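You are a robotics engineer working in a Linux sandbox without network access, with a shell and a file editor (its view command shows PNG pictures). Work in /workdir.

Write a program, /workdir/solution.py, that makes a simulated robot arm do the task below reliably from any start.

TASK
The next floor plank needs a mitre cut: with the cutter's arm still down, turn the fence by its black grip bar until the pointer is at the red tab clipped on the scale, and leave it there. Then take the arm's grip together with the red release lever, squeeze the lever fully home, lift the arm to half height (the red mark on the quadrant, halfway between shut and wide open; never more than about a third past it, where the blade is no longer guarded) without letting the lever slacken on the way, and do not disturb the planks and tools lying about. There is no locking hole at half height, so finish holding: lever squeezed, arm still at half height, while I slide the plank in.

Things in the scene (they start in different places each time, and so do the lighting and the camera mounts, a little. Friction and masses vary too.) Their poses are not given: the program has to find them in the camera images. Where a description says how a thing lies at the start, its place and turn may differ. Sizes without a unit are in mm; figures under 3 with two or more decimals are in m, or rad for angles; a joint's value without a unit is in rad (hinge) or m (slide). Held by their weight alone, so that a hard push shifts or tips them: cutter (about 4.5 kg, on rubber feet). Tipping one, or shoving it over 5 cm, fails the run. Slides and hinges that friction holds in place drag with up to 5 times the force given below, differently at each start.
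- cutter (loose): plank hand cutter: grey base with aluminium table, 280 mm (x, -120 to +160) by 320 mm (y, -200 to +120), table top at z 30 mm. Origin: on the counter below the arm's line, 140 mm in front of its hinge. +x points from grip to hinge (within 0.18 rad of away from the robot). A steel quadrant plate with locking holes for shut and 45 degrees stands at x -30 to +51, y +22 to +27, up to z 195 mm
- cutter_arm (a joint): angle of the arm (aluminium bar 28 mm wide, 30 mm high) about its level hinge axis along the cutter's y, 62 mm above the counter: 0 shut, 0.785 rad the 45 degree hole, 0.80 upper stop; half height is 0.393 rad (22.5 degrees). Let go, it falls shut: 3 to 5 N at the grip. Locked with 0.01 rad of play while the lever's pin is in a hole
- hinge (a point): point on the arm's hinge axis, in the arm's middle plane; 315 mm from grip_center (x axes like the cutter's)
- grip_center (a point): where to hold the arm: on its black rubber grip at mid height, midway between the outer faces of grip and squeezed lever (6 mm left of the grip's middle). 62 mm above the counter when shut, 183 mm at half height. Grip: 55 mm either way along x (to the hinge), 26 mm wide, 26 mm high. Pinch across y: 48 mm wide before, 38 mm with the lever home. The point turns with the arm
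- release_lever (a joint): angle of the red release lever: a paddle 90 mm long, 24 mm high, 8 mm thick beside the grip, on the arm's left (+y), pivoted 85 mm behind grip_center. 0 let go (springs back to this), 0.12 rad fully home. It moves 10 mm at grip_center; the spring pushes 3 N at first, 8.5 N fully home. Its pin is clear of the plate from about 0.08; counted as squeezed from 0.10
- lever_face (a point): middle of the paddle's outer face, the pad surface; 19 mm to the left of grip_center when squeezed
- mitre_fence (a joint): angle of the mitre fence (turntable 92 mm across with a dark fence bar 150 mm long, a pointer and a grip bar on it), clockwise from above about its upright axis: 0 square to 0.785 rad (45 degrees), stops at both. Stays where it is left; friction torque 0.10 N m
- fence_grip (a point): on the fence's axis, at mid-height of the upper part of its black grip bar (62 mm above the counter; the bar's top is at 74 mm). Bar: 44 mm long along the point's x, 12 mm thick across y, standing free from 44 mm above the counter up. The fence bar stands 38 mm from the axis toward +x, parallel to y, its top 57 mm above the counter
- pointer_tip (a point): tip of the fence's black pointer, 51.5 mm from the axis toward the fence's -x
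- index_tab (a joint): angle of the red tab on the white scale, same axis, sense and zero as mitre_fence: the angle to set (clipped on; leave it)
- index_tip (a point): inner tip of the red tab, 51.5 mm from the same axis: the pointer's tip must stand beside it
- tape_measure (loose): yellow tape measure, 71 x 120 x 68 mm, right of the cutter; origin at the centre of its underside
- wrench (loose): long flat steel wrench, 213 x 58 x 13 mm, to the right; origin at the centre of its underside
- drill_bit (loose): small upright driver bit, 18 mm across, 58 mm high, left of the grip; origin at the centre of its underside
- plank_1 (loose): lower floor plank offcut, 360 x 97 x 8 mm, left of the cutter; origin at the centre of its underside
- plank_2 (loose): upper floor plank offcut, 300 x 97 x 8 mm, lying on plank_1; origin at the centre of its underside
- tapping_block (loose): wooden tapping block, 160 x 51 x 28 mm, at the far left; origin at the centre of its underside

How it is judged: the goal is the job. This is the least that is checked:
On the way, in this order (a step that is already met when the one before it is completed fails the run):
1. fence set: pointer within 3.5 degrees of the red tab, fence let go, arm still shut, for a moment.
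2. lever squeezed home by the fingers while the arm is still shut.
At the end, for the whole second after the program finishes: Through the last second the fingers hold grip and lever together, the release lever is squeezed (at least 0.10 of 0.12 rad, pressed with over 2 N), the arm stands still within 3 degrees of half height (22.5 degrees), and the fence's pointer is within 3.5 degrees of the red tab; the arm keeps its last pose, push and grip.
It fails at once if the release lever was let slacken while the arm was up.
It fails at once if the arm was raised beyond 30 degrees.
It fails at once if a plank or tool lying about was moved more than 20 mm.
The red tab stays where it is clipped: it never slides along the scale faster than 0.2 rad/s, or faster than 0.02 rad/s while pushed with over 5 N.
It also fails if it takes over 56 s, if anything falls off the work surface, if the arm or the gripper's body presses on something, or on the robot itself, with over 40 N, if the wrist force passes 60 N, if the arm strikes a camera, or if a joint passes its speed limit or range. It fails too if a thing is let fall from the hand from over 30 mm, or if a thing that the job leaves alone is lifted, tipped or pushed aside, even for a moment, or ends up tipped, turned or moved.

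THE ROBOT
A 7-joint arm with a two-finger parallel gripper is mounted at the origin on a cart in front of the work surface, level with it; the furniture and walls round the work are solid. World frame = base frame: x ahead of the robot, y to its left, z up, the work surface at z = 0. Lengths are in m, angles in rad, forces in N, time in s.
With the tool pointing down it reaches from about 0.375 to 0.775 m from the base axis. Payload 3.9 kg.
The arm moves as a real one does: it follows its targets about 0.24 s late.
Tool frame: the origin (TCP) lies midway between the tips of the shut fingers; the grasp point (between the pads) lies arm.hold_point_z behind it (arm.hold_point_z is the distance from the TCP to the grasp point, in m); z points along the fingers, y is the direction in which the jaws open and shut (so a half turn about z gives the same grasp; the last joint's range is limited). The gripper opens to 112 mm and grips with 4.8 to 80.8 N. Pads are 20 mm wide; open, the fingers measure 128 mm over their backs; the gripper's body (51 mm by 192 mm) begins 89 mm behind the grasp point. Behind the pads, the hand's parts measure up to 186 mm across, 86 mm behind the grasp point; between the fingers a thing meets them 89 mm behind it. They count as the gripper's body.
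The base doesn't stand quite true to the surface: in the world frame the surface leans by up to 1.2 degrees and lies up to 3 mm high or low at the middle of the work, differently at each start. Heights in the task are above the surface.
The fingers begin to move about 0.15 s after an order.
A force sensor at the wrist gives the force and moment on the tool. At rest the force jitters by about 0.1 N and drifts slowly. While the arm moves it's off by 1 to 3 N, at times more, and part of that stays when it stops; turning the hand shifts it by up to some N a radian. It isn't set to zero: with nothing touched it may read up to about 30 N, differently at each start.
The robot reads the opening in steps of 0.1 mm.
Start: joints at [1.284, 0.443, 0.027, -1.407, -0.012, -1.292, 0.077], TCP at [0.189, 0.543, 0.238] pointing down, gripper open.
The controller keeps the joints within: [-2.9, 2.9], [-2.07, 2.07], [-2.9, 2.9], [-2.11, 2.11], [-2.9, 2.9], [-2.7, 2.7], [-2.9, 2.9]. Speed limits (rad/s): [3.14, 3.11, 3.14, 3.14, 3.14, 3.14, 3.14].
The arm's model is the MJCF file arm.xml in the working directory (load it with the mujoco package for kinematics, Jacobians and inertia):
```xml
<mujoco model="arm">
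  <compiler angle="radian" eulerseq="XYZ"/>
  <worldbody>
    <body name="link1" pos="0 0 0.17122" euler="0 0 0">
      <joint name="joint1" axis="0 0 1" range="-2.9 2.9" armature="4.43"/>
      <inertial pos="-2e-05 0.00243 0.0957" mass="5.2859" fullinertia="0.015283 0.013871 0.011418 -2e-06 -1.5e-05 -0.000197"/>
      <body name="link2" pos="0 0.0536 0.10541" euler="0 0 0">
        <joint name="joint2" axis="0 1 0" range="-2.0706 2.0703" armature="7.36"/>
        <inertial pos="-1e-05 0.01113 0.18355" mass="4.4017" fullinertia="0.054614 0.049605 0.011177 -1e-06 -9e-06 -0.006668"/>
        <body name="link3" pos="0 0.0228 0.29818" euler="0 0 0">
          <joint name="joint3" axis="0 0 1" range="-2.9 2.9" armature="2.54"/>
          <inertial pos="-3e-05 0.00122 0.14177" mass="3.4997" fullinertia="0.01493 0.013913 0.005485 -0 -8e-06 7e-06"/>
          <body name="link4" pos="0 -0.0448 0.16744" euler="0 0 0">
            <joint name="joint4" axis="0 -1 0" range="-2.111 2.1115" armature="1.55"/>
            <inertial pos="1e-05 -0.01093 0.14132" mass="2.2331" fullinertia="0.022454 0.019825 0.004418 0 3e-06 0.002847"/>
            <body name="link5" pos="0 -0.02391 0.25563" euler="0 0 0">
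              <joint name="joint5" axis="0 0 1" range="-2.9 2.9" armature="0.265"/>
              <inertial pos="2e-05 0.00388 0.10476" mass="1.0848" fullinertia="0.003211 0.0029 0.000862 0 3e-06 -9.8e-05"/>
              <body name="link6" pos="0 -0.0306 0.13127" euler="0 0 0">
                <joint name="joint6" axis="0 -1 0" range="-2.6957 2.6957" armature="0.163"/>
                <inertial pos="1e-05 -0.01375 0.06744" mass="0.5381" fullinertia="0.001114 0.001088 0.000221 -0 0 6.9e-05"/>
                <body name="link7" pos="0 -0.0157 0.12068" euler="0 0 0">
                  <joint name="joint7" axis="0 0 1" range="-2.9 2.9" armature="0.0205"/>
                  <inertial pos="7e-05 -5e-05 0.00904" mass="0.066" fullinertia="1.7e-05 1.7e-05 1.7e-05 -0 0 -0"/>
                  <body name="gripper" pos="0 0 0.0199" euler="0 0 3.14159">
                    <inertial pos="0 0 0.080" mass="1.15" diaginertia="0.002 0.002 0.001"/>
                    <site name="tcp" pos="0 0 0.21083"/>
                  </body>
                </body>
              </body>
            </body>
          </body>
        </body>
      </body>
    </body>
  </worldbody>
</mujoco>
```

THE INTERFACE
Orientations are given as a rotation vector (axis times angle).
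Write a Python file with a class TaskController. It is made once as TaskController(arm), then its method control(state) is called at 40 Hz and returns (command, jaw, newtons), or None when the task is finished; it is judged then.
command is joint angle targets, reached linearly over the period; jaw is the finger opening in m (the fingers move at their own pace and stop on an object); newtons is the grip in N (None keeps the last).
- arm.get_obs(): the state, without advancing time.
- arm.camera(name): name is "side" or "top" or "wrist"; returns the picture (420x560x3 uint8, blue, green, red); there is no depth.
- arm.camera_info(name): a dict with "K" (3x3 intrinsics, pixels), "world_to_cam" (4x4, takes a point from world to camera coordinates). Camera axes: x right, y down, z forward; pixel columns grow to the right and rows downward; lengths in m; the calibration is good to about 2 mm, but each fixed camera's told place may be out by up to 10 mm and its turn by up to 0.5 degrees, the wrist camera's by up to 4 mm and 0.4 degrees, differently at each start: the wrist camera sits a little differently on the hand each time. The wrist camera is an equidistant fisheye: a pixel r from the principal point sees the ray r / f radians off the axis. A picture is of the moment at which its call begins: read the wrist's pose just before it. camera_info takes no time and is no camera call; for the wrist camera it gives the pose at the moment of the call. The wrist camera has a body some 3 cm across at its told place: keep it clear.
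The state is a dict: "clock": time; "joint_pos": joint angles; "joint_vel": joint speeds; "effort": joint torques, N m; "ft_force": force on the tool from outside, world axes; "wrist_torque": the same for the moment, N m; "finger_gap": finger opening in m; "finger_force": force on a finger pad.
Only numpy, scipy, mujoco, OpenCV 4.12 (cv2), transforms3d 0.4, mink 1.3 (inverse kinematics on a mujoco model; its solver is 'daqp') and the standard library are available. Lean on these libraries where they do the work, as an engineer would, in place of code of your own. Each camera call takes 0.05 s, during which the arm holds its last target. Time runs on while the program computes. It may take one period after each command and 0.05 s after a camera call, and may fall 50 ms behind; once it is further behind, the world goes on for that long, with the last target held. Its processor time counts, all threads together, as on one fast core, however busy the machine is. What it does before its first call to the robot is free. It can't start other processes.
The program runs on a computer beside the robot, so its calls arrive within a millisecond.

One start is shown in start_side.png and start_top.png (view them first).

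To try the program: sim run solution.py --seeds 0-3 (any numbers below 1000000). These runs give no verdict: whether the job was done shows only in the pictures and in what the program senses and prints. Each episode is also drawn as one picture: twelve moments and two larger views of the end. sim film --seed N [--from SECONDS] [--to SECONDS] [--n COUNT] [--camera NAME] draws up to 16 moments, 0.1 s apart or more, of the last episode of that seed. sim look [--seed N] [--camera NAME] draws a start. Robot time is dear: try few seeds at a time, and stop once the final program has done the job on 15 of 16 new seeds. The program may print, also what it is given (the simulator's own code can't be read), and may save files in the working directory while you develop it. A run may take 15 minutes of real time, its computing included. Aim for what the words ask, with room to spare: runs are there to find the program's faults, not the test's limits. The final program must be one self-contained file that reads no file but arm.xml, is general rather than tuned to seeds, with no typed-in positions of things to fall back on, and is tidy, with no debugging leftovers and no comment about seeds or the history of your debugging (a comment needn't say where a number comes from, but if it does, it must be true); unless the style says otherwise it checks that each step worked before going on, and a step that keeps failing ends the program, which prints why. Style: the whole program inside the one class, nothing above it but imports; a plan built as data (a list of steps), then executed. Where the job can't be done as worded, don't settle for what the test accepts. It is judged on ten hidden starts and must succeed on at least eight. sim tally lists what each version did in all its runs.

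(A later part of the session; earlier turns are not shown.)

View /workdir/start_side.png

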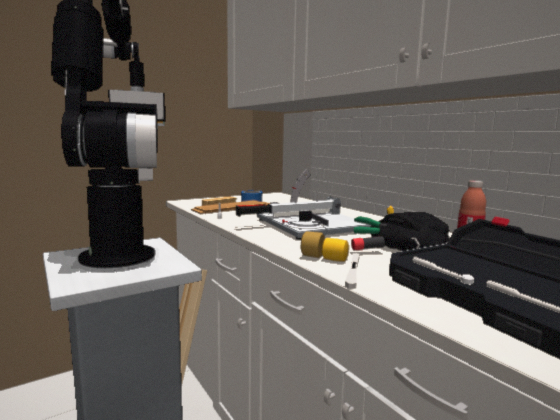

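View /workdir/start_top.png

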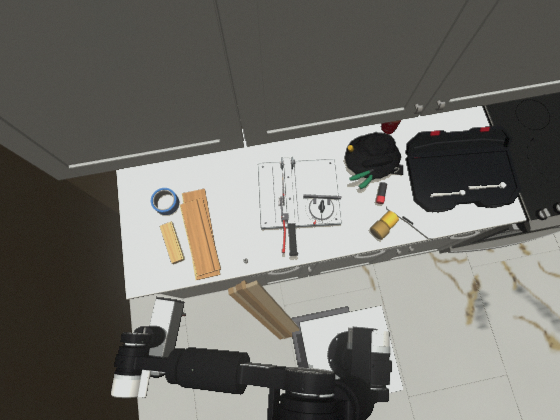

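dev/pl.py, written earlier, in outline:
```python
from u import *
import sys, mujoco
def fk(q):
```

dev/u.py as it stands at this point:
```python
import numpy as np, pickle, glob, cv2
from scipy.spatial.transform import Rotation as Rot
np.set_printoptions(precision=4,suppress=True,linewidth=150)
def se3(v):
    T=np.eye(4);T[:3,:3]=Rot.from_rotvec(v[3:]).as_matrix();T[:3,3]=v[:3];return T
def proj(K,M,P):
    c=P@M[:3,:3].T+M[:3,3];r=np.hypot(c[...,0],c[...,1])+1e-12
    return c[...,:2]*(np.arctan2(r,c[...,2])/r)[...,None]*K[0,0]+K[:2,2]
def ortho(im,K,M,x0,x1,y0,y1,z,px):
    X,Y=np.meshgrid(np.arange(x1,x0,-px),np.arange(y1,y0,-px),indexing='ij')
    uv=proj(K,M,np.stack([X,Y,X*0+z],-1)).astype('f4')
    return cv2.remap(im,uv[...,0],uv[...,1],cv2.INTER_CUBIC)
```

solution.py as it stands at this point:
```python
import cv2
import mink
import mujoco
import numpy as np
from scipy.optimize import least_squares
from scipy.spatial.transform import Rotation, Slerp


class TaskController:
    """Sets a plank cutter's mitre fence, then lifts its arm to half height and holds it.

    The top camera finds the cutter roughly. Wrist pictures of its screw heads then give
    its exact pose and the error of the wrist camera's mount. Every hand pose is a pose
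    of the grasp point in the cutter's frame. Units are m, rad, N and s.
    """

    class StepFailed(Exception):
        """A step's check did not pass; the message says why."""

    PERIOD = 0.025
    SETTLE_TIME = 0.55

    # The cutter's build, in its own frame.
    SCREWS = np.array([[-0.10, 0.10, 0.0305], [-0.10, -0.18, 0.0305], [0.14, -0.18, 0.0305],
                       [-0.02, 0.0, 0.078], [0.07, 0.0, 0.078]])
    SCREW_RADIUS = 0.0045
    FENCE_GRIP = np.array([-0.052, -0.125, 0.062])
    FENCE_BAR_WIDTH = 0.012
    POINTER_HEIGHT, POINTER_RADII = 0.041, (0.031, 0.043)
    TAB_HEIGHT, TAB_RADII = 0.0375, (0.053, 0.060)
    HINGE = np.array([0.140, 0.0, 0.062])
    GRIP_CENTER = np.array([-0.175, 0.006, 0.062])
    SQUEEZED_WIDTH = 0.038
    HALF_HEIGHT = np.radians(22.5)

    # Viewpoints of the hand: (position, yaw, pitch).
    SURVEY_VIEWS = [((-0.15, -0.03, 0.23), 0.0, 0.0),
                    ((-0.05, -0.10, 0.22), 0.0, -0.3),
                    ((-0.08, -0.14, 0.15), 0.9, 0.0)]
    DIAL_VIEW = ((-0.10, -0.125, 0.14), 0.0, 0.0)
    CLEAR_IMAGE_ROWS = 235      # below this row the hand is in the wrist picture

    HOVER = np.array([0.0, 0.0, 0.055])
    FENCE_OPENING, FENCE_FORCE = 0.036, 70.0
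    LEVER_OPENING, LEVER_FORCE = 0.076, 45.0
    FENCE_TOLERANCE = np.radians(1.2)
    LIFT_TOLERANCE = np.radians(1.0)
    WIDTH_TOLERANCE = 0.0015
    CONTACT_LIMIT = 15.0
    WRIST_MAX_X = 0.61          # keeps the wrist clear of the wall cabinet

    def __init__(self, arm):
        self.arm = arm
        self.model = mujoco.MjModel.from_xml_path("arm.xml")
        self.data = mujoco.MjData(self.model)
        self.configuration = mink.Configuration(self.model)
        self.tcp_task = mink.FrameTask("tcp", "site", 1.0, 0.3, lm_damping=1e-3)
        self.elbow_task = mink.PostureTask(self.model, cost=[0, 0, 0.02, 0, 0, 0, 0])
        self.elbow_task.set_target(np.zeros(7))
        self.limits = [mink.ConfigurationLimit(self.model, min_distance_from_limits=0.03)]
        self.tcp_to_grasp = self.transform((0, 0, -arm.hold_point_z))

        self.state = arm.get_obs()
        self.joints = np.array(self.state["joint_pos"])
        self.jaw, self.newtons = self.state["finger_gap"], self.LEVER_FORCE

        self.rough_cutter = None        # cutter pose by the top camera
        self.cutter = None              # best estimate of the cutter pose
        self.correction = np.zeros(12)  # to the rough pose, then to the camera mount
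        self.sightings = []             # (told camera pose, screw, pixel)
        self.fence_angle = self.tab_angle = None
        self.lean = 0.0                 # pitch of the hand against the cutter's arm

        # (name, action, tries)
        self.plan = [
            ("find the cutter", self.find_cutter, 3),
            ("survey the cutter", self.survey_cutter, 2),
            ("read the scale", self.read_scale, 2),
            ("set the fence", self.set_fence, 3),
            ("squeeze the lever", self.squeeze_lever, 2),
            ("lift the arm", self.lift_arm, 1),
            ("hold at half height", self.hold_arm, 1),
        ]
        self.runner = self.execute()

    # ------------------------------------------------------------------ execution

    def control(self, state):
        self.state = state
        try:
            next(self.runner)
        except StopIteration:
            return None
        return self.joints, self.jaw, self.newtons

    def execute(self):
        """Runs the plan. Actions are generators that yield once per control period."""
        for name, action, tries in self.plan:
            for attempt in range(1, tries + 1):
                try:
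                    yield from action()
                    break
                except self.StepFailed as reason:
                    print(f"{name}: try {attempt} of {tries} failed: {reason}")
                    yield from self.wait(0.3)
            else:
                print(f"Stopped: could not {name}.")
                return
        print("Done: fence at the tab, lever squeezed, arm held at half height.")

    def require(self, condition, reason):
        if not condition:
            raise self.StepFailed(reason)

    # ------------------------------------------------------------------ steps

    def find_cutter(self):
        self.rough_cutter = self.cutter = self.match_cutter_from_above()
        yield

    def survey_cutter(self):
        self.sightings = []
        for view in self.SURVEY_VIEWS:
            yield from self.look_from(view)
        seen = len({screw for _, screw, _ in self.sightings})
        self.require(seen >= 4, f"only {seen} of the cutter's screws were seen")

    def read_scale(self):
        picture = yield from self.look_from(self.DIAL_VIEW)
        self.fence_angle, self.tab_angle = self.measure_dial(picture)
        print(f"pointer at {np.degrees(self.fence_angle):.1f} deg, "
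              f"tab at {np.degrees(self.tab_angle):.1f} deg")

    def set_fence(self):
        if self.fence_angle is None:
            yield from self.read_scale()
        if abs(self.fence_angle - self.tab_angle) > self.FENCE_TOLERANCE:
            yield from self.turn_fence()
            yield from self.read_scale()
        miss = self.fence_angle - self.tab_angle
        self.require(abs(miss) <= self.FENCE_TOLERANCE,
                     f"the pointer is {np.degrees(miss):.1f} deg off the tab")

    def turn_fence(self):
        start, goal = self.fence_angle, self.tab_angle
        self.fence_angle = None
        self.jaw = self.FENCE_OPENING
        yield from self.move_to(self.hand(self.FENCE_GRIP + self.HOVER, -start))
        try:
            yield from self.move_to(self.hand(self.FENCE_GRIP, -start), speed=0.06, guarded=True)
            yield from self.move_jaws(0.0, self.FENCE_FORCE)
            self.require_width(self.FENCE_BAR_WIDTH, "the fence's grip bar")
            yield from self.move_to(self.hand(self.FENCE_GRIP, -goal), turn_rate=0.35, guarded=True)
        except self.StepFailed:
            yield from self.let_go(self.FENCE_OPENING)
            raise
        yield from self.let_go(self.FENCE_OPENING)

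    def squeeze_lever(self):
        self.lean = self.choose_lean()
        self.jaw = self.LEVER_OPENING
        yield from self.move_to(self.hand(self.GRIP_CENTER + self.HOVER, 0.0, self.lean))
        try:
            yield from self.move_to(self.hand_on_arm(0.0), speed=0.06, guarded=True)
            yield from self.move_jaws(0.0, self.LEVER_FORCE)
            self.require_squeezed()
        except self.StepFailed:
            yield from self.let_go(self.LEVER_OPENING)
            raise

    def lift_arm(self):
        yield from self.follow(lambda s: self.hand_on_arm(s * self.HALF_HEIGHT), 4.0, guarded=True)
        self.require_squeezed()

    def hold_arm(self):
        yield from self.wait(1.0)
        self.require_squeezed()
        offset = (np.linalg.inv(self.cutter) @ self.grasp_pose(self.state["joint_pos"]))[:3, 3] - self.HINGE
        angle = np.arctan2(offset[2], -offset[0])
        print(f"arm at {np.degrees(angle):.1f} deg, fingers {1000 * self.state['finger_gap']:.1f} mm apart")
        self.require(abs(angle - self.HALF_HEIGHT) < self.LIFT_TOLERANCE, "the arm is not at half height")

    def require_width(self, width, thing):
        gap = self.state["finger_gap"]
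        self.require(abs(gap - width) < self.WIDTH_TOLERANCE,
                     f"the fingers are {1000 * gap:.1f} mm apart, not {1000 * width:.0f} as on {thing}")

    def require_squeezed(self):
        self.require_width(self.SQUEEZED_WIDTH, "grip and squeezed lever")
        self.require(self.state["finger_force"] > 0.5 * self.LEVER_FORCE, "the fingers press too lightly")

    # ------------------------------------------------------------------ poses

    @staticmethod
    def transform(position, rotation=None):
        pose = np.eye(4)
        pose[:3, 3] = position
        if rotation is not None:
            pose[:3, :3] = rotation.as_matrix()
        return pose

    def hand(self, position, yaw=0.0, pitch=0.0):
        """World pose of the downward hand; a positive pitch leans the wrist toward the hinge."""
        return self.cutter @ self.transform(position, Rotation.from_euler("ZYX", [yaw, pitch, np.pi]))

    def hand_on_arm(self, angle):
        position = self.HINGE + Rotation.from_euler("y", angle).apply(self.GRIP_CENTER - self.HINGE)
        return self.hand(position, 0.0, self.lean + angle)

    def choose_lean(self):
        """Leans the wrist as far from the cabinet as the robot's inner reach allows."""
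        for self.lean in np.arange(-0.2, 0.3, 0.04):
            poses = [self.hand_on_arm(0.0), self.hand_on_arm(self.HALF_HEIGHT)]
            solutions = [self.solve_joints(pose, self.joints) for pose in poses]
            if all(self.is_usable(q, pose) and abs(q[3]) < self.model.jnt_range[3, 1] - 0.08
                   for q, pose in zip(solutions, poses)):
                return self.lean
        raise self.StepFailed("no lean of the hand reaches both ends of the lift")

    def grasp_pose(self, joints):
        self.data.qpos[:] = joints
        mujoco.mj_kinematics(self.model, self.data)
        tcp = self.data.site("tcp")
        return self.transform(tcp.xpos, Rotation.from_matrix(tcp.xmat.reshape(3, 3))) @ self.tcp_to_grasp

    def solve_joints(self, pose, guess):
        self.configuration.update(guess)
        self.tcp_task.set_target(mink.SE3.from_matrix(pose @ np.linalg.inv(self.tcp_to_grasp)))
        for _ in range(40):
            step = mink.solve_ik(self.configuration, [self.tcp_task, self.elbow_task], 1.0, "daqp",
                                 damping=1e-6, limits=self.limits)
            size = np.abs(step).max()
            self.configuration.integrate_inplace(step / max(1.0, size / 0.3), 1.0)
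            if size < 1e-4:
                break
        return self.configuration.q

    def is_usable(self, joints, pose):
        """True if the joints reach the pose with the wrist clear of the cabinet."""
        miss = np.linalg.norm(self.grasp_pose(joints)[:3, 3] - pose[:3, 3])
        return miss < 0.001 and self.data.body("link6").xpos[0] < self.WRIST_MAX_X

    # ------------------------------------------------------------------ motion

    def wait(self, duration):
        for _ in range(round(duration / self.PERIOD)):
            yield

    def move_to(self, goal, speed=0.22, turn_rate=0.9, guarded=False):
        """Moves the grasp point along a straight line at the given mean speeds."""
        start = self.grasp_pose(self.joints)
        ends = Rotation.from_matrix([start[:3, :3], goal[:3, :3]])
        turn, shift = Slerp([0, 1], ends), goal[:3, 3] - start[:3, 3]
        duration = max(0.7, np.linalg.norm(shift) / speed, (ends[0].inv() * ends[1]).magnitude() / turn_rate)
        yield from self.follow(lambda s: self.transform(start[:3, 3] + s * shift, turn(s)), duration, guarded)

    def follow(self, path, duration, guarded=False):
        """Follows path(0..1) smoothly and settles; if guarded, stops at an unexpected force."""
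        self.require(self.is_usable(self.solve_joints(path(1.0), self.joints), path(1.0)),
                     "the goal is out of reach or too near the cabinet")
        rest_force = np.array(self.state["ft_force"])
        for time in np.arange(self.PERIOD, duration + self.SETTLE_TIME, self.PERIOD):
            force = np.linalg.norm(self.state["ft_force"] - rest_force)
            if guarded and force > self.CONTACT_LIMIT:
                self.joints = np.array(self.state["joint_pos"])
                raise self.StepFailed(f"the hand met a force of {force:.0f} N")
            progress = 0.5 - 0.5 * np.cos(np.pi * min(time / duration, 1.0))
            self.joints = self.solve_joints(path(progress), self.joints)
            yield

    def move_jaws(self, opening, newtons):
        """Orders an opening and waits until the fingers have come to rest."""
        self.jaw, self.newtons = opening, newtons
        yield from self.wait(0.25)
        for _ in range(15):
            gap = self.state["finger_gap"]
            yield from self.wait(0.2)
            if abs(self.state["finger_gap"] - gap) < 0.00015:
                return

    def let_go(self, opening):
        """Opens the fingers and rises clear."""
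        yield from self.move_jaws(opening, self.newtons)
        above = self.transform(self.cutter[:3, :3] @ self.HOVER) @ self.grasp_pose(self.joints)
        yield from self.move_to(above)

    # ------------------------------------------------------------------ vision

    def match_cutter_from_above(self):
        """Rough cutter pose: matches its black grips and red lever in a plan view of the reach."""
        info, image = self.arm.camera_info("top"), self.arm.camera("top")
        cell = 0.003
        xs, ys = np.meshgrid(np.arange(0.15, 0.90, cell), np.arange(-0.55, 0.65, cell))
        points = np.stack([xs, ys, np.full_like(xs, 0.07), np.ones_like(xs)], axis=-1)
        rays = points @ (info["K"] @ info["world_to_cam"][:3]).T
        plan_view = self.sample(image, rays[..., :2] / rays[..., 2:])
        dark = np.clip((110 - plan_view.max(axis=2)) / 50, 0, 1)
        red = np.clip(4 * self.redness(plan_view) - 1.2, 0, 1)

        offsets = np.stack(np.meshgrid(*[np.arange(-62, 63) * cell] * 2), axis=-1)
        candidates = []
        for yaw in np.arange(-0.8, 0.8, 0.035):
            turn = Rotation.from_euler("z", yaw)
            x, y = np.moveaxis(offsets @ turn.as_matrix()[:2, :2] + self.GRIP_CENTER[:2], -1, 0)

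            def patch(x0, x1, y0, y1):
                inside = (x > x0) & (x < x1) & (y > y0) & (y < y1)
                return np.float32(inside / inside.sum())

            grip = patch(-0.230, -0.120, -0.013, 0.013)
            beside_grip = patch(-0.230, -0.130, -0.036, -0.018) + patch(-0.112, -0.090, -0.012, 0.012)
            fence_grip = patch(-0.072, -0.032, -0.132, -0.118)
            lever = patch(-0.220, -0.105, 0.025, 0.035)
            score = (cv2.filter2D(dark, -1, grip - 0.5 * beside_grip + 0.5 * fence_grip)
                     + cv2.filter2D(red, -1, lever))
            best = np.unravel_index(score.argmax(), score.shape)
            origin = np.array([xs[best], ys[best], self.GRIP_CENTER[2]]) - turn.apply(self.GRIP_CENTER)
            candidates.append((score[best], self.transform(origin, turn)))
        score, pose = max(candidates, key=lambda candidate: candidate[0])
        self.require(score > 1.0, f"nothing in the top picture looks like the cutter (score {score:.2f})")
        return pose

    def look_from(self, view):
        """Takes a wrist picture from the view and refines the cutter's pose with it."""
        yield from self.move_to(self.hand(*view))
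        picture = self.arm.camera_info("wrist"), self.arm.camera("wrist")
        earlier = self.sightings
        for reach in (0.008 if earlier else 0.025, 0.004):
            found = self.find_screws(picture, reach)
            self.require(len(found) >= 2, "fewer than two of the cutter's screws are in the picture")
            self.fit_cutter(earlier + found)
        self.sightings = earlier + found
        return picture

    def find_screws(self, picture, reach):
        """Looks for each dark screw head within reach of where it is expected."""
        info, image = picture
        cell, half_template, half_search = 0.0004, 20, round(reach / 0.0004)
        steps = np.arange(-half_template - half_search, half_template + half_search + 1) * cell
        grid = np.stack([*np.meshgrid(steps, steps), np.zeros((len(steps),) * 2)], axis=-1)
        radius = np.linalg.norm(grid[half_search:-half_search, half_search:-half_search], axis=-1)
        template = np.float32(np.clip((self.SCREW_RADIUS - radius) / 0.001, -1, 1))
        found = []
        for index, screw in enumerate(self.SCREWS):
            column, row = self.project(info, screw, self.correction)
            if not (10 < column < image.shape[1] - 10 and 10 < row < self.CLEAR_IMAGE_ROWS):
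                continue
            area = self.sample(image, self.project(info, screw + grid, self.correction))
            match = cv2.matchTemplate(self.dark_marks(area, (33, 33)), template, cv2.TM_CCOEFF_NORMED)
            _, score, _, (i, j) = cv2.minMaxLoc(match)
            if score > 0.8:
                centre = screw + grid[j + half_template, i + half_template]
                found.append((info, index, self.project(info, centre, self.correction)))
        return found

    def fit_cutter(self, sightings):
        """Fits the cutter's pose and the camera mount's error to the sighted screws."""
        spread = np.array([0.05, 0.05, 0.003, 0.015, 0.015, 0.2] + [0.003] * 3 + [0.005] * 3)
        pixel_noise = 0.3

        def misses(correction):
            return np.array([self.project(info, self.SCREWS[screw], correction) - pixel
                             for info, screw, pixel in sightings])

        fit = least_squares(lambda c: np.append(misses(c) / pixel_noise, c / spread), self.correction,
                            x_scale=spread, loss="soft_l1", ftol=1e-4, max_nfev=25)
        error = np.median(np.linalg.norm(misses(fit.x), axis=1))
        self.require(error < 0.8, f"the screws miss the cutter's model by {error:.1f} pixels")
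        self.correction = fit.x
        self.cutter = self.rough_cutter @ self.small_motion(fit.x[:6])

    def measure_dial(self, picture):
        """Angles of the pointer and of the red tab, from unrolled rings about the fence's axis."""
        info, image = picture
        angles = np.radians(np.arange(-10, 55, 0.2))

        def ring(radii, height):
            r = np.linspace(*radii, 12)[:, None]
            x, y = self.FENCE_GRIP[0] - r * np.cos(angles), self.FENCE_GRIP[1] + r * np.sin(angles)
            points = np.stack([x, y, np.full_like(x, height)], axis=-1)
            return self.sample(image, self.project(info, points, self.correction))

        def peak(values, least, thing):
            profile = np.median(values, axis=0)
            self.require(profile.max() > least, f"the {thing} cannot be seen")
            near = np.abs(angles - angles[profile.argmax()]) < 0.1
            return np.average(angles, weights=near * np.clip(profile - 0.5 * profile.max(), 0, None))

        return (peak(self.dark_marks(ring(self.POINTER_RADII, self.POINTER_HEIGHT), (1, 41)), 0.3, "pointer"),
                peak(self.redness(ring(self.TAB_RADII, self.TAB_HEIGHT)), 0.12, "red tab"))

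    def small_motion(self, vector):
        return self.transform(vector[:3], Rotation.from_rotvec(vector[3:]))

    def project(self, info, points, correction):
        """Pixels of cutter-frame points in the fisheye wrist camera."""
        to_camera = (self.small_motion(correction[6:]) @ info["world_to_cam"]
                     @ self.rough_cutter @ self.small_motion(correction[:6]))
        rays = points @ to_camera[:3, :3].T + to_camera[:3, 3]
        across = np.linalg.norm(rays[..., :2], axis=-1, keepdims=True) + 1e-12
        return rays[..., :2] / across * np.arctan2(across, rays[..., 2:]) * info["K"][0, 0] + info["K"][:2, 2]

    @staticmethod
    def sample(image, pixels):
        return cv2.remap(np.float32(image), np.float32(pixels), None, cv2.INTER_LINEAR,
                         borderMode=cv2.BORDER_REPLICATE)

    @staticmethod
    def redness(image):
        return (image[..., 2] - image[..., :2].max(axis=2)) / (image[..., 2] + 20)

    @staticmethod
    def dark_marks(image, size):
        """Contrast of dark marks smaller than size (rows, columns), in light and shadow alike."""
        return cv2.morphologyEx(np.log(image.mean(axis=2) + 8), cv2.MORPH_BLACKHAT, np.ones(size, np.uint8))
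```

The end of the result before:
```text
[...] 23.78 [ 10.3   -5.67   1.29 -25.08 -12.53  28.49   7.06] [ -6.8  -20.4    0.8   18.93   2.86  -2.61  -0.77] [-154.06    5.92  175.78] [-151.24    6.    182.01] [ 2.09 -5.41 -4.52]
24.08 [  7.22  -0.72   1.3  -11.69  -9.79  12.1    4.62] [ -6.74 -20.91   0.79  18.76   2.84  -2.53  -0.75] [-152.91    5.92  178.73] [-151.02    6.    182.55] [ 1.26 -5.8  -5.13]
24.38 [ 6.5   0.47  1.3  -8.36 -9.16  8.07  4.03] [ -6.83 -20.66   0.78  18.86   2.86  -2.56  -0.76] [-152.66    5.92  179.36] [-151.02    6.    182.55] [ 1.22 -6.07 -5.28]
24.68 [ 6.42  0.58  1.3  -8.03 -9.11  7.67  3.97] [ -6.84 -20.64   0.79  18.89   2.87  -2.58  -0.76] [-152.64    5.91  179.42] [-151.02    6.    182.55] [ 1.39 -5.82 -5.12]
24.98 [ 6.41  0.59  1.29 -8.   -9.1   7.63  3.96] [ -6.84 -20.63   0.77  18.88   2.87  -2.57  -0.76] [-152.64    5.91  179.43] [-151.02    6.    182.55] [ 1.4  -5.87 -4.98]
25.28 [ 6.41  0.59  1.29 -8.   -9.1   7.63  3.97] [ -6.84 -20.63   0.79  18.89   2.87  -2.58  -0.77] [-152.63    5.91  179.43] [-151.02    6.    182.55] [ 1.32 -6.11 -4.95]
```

```bash
cd /workdir; cat > dev/ed1.py <<'E'
s=open('solution.py').read()
def rep(a,b):
    global s
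    assert s.count(a)==1,a
    s=s.replace(a,b)
def between(a,b,new):
    global s
    i=s.index(a);j=s.index(b,i);s=s[:i]+new+s[j:]
rep("    FENCE_BAR_WIDTH = 0.012\n","    FENCE_BAR_GAP = (0.0105, 0.0135)    # finger gaps that show a proper hold\n")
rep("    SQUEEZED_WIDTH = 0.038\n","    SQUEEZED_GAP = (0.035, 0.0385)\n")
rep("0.076, 45.0","0.076, 40.0")
between("    LIFT_TOLERANCE =","    def __init__",'''    LIFT_TOLERANCE = np.radians(0.7)
    MAX_TRIM = np.radians(3.0)
    CONTACT_LIMIT = 15.0        # force against the motion that counts as an obstacle
    STRAIN_LIMIT = 30.0         # force in any direction while the cutter's arm is held
    GIVE_RATE, GIVE_DEADBAND, MAX_GIVE = 0.0006, 1.5, 0.008     # m/s per N, N, m
    WRIST_MAX_X = 0.62          # keeps the wrist clear of the wall cabinet

''')
rep('''against the cutter's arm

''','''against the cutter's arm
        self.arm_target = 0.0           # angle of the cutter's arm last commanded
        self.give = np.zeros(3)         # how far the hand has yielded, in that arm's axes
        self.free_force = None          # wrist force just before the grip was taken

''')
rep('''            ("hold at half height", self.hold_arm, 1),''','''            ("hold at half height", self.hold_arm, 3),''')
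rep('''self.require_width(self.FENCE_BAR_WIDTH, "the''','''self.require_gap(self.FENCE_BAR_GAP, "the''')
rep('''            yield from self.move_jaws(0.0, self.LEVER_FORCE)
''','''            self.free_force = np.array(self.state["ft_force"])
            yield from self.move_jaws(0.0, self.LEVER_FORCE)
''')
between("    def lift_arm","    # ------------------------------------------------------------------ poses",'''    def lift_arm(self):
        yield from self.swing_arm(0.0, 0.3)     # lets the hand centre itself on the grip
        yield from self.swing_arm(self.HALF_HEIGHT, 6.0)
        self.require(abs(self.arm_angle() - self.HALF_HEIGHT) < self.MAX_TRIM, "the arm did not come up")

    def hold_arm(self):
        """Takes up the robot's sag under the load, then checks the hold."""
        goal = self.arm_target + self.HALF_HEIGHT - self.arm_angle()
        yield from self.swing_arm(min(goal, self.HALF_HEIGHT + self.MAX_TRIM), 1.0)
        yield from self.wait(0.8)
        self.require_squeezed()
        angle = self.arm_angle()
        print(f"arm at {np.degrees(angle):.1f} deg, fingers {1000 * self.state['finger_gap']:.1f} mm apart")
        self.require(abs(angle - self.HALF_HEIGHT) < self.LIFT_TOLERANCE, "the arm is not at half height")

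    def require_gap(self, limits, thing):
        gap = self.state["finger_gap"]
        self.require(limits[0] < gap < limits[1], f"a finger gap of {1000 * gap:.1f} mm does not fit {thing}")

    def require_squeezed(self):
        self.require_gap(self.SQUEEZED_GAP, "the grip and squeezed lever")
        self.require(self.state["finger_force"] > 0.5 * self.LEVER_FORCE, "the fingers press too lightly")

''')
between("    def hand_on_arm","    def grasp_pose",'''    def hand_on_arm(self, angle, lean):
        """World pose of the hand on the grip with the cutter's arm at the angle."""
        radius = Rotation.from_euler("y", angle).apply(self.GRIP_CENTER + self.give - self.HINGE)
        return self.hand(self.HINGE + radius, 0.0, lean + angle)

    def arm_angle(self):
        """Angle of the cutter's arm, from where the hand that holds it is."""
        grasp = np.linalg.inv(self.cutter) @ self.grasp_pose(self.state["joint_pos"])
        radius = grasp[:3, 3] - self.HINGE
        return np.arctan2(radius[2], -radius[0])

    def choose_lean(self):
        """Leans the wrist as far from the cabinet as the robot's inner reach allows."""
        elbow_limit = self.model.joint("joint4").range[1] - 0.08
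        for lean in np.arange(-0.2, 0.3, 0.04):
            poses = [self.hand_on_arm(angle, lean) for angle in (0.0, self.HALF_HEIGHT)]
            solutions = [self.solve_joints(pose, self.joints) for pose in poses]
            if all(self.is_usable(q, pose) and abs(q[3]) < elbow_limit for q, pose in zip(solutions, poses)):
                return lean
        raise self.StepFailed("no lean of the hand reaches both ends of the lift")

''')
rep("self.hand_on_arm(0.0), speed","self.hand_on_arm(0.0, self.lean), speed")
between("    def move_to","    def move_jaws",'''    def ramp(self, duration):
        """Progress from 0 to 1 for each period of a smooth move and of the settling after it."""
        times = np.arange(self.PERIOD, duration + self.SETTLE_TIME, self.PERIOD)
        return 0.5 - 0.5 * np.cos(np.pi * np.minimum(times / duration, 1.0))

    def halt_above(self, limit, force):
        """Stops the robot where it is, and fails the step, if the force passes the limit."""
        size = np.linalg.norm(force)
        if size > limit:
            self.joints = np.array(self.state["joint_pos"])
            raise self.StepFailed(f"the hand met a force of {size:.0f} N")

    def move_to(self, goal, speed=0.22, turn_rate=0.9, force_limit=CONTACT_LIMIT):
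        """Moves the grasp point along a straight line at the given mean speeds."""
        self.require(self.is_usable(self.solve_joints(goal, self.joints), goal),
                     "the goal is out of reach or too near the cabinet")
        start = self.grasp_pose(self.joints)
        ends = Rotation.from_matrix([start[:3, :3], goal[:3, :3]])
        turn, shift = Slerp([0, 1], ends), goal[:3, 3] - start[:3, 3]
        duration = max(0.7, np.linalg.norm(shift) / speed, (ends[0].inv() * ends[1]).magnitude() / turn_rate)
        rest_force = np.array(self.state["ft_force"])
        for progress in self.ramp(duration):
            self.halt_above(force_limit, self.state["ft_force"] - rest_force)
            pose = self.transform(start[:3, 3] + progress * shift, turn(progress))
            self.joints = self.solve_joints(pose, self.joints)
            yield

    def swing_arm(self, goal, duration):
        """Swings the held arm about its hinge, yielding to forces along and across it."""
        start = self.arm_target
        for progress in self.ramp(duration):
            self.arm_target = start + progress * (goal - start)
            arm_axes = self.cutter[:3, :3] @ Rotation.from_euler("y", self.arm_target).as_matrix()
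            force = (self.state["ft_force"] - self.free_force) @ arm_axes
            self.halt_above(self.CONTACT_LIMIT, force[2])
            self.halt_above(self.STRAIN_LIMIT, force)
            self.require_squeezed()
            strain = force[:2] - np.clip(force[:2], -self.GIVE_DEADBAND, self.GIVE_DEADBAND)
            self.give[:2] = np.clip(self.give[:2] + self.GIVE_RATE * self.PERIOD * strain,
                                    -self.MAX_GIVE, self.MAX_GIVE)
            self.joints = self.solve_joints(self.hand_on_arm(self.arm_target, self.lean), self.joints)
            yield

''')
s=s.replace("speed=0.06, guarded=True","speed=0.06")
rep('''self.move_to(self.hand(self.FENCE_GRIP, -goal), turn_rate=0.35, guarded=True)''','''self.move_to(self.hand(self.FENCE_GRIP, -goal), turn_rate=0.3,
                                    force_limit=self.STRAIN_LIMIT)''')
rep("yield from self.move_to(above)","yield from self.move_to(above, force_limit=self.STRAIN_LIMIT)")
rep("while the cutter's arm is held","while a part of the cutter is held")
open('solution.py','w').write(s)
E
python dev/ed1.py; cat solution.py dev/wrap.txt > dev/t.py; sim run dev/t.py --seeds 1-2; python dev/pl.py -2 -1
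```

View /workdir/pics/z.png

```text
seed 1: ran (31.12 s, 0.15 s of it while the program computed)
  peaks (forces smoothed over 0.04 s; joint_speed as a share of its limit): {'wrist_N': 15.19, 'joint_speed': 0.49}
  printed:
    pointer at 2.3 deg, tab at 29.7 deg
    pointer at 29.2 deg, tab at 29.7 deg
    arm at 22.5 deg, fingers 36.8 mm apart
    Done: fence at the tab, lever squeezed, arm held at half height.
    corr [ 0.0109 -0.0111 -0.0022 -0.008   0.0169  0.0096 -0.0027  0.0013 -0.0009 -0.0004 -0.0032  0.0014] lean -0.2 n 17 C [ 0.6465  0.1395 -0.0022] -0.19544286232277241
seed 2: ran (31.37 s, 0.17 s of it while the program computed)
  peaks (forces smoothed over 0.04 s; joint_speed as a share of its limit): {'wrist_N': 15.32, 'joint_speed': 0.47}
  printed:
    pointer at 4.3 deg, tab at 35.2 deg
    pointer at 34.7 deg, tab at 35.2 deg
    arm at 22.5 deg, fingers 36.8 mm apart
    Done: fence at the tab, lever squeezed, arm held at half height.
    corr [-0.0074  0.     -0.0016  0.0134 -0.0018  0.0072  0.0001  0.003   0.0005  0.0019  0.0007  0.0075] lean 0.040000000000000036 n 17 C [ 0.5868  0.1322 -0.0016] -0.057838163671859386
seed 1 drawn, picture: /workdir/pics/film_10_1.png
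seed 2 drawn, picture: /workdir/pics/film_10_2.png
2 run
```

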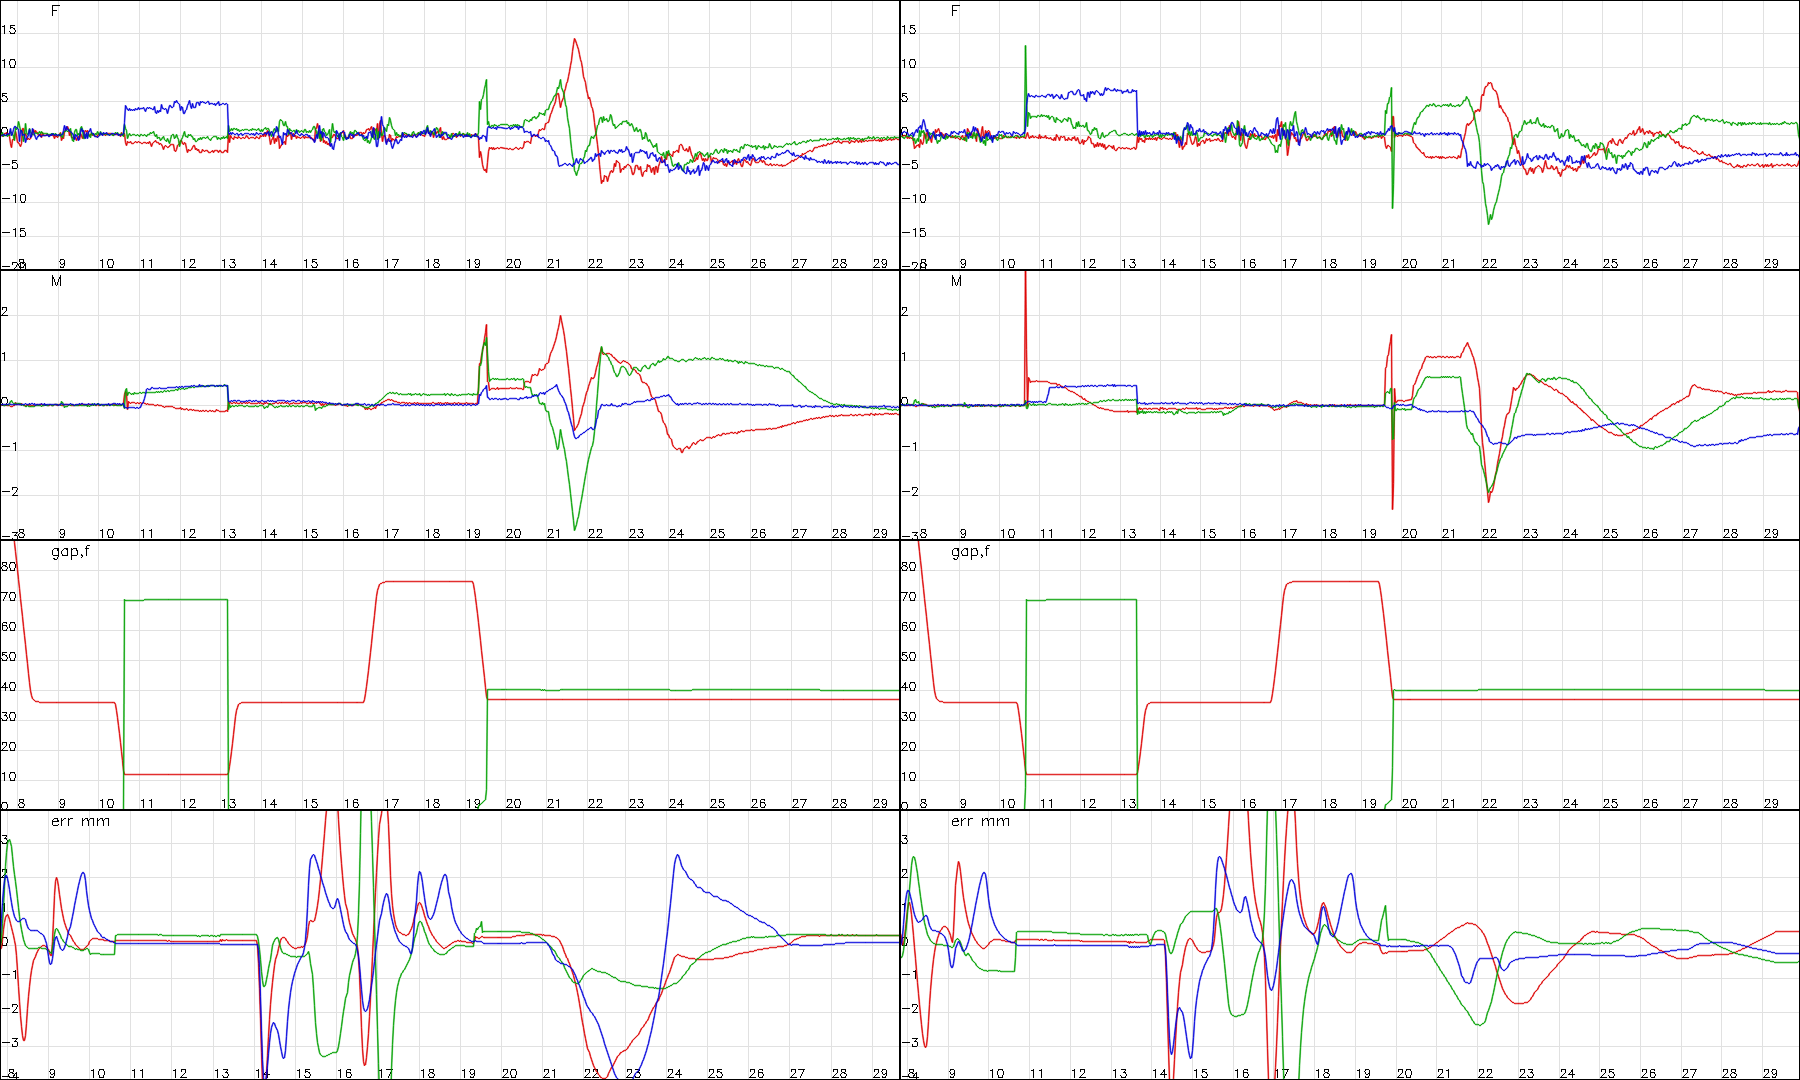

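```bash
cd /workdir; cat > dev/au.py <<'E'
from pl import *
sys.path.insert(0,'.')
from solution import TaskController as TC
from scipy.optimize import least_squares
class A:
    hold_point_z=.0115
    def get_obs(s):return dict(joint_pos=np.zeros(7),finger_gap=.1)
fs=sorted(glob.glob('data/r_*.pkl'))[-int(sys.argv[1]):];rows=[]
for f in fs:
    D=pickle.load(open(f,'rb'));c=TC(A());c.rough_cutter=D['R'];c.correction=D['corr'];C=c.cutter=D['C']
    P=lambda n:[p for p in D['pics'] if p[0]==n]
    w0,w1=P('wrist')[-2:];s0,s1=P('side')[0],P('side')[-1];t0,t1=P('top')[0],P('top')[-1]
    c.SCREWS=TC.SCREWS[:2];c.CLEAR_IMAGE_ROWS=250
    sh=[(j,np.round(np.linalg.norm(uv-c.project(i,c.SCREWS[j],c.correction)),1)) for i,j,uv in c.find_screws((w1[1],w1[2]),.01)]
    # slip: arm screw seen in the hand's camera before and after the lift
    def scr(w,a):
        c.SCREWS=(TC.HINGE+Rot.from_euler('y',a).apply(TC.SCREWS[3]-TC.HINGE))[None]
        r=c.find_screws((w[1],w[2]),.008);return r[0][2] if r else np.full(2,np.nan)
    slip=scr(w1,.393)-scr(w0,0)
    # arm angle: dark grip's top edge in side picture
    def pin(p,X):
        M=p[1]['K']@(p[1]['world_to_cam']@C)[:3];u=X@M[:,:3].T+M[:,3];return u[...,:2]/u[...,2:]
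    def strip(p,a):
        x,z=np.meshgrid(np.arange(-.245,-.195,.001).tolist()+np.arange(-.15,-.06,.001).tolist(),np.arange(.035,.09,.001))
        X=TC.HINGE+Rot.from_euler('y',a).apply(np.stack([x,x*0-.013,z],-1).reshape(-1,3)-TC.HINGE)
        return (TC.sample(p[2],pin(p,X).reshape(*x.shape,2)).max(2)<32).astype('f4')
    ref=strip(s0,0);aa=np.arange(15,30,.1);sc=np.array([np.corrcoef(ref.ravel(),strip(s1,np.radians(a)).ravel())[0,1] for a in aa])
    L=D['log'];tl=[m[1] for m in D['marks'] if m[0]=='lift the arm'];LL=[l for l in L if tl and l[0]['clock']>tl[0]]
    ang=[]
    for l in LL:c.state=l[0];ang.append(np.degrees(c.arm_angle()))
    wx=0
    for l in L[::4]:fk(l[0]['joint_pos']);wx=max(wx,d.xpos[6][0])
    e=np.array([np.linalg.norm(c.project(i,TC.SCREWS[j],c.correction)-uv) for i,j,uv in D['sight']])
    print('C',C[:2,3].round(3),'yaw %.2f'%np.arctan2(C[1,0],C[0,0]),'shift px',[float(s[1]) for s in sh],'slip px',slip.round(1),'side %.1f(%.2f)'%(aa[np.nanargmax(sc)],np.nanmax(sc)),'max %.1f last1s %.2f'%(max(ang),np.ptp(ang[-40:])),'gap %.1f minF %.0f'%(max(l[0]['finger_gap'] for l in LL)*1e3,min(l[0]['finger_force'] for l in LL)),'wristx %.3f'%wx,'res %.2f/%.2f n%d'%(np.median(e),e.max(),len(e)),'lean %.2f'%D['lean'])
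    df=cv2.absdiff(t0[2],t1[2]);cr=lambda a:cv2.resize(a[110:300,130:450],(480,285))
    dial=cv2.resize(ortho(w1[2],w1[1]['K'],se3(D['corr'][6:])@w1[1]['world_to_cam']@C,-.13,.02,-.2,-.05,.04,.0005),(285,285))
    rows.append(np.hstack([cv2.resize(s1[2][120:270,170:400],(437,285)),w1[2][:285,110:450],dial,cr(cv2.addWeighted(df,2,t1[2],.15,0))]))
cv2.imwrite('pics/z.png',np.vstack(rows))
E
python dev/au.py 2
```

View /workdir/pics/z.png

```text
C [0.646 0.139] yaw -0.20 shift px [0.0, 0.3] slip px [nan nan] side 22.4(0.77) max 22.5 last1s 0.00 gap 36.8 minF 40 wristx 0.579 res 0.10/0.35 n17 lean -0.20
C [0.587 0.132] yaw -0.06 shift px [0.4, 0.5] slip px [nan nan] side 21.6(0.82) max 22.5 last1s 0.00 gap 37.0 minF 40 wristx 0.574 res 0.09/0.55 n17 lean 0.04
numpy/lib/_function_base_impl.py:3065: RuntimeWarning: invalid value encountered in divide
  c /= stddev[:, None]
numpy/lib/_function_base_impl.py:3066: RuntimeWarning: invalid value encountered in divide
  c /= stddev[None, :]
```

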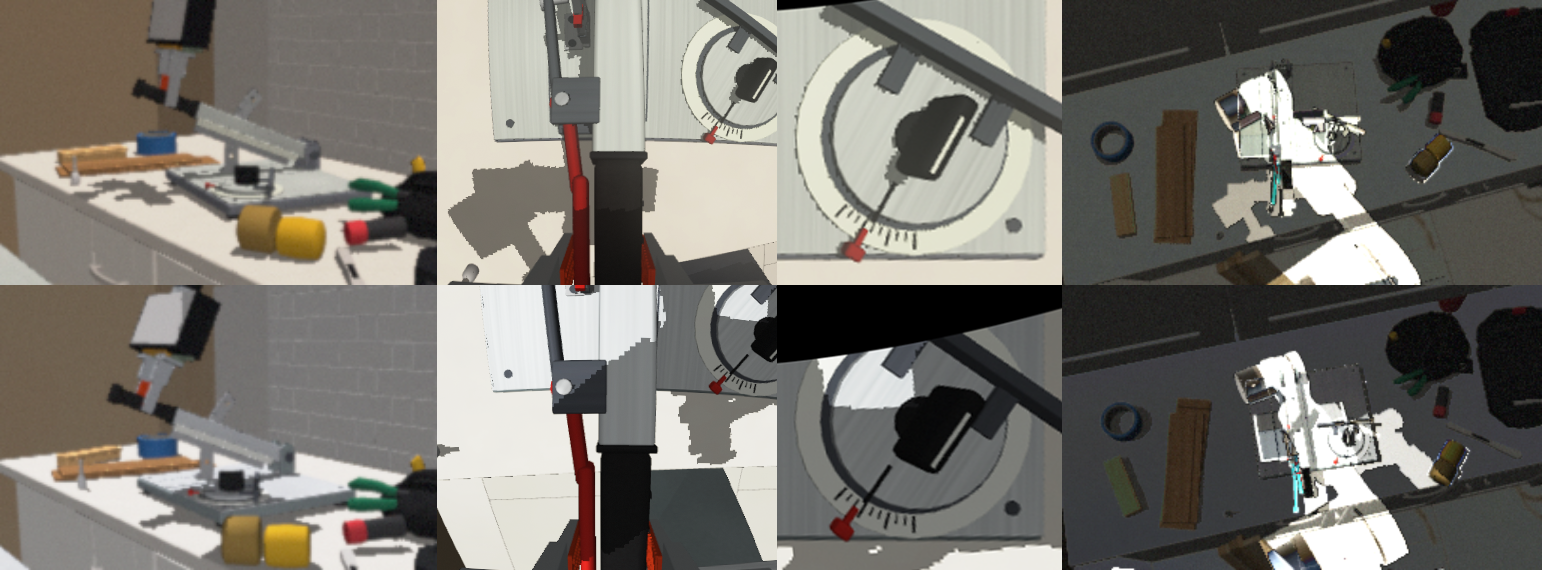

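```bash
cd /workdir; sim film --seed 1 --from 0 --to 3 --n 6 --camera top; cat > dev/a6.py <<'E'
from u import *
rows=[]
for f in sorted(glob.glob('data/r_*.pkl'))[-2:]:
    D=pickle.load(open(f,'rb'));P=lambda n:[p for p in D['pics'] if p[0]==n]
    print([(p[0],round(p[3]['clock'],1)) for p in D['pics']])
    t0,t1=P('top');s0,s1=P('side');w0,w1=P('wrist')[-2:]
    z=lambda a:cv2.resize(a,(300,300),interpolation=cv2.INTER_CUBIC)
    rows.append(np.hstack([z(t0[2][190:250,350:410]),z(t1[2][190:250,350:410]),z(cv2.absdiff(s0[2],s1[2])[200:290,280:370]*3),z(w0[2][:300,130:430]),z(w1[2][:300,130:430])]))
cv2.imwrite('pics/z.png',np.vstack(rows))
E
python dev/a6.py
```

View /workdir/pics/z.png

```text
picture: /workdir/pics/part_0_1.png
[('top', 0.0), ('wrist', 3.0), ('wrist', 4.2), ('wrist', 5.9), ('wrist', 7.5), ('wrist', 16.3), ('side', 19.9), ('wrist', 19.9), ('side', 29.7), ('wrist', 29.7), ('top', 29.8)]
[('top', 0.0), ('wrist', 3.0), ('wrist', 4.3), ('wrist', 6.0), ('wrist', 7.5), ('wrist', 16.5), ('side', 20.1), ('wrist', 20.2), ('side', 29.9), ('wrist', 30.0), ('top', 30.0)]
```

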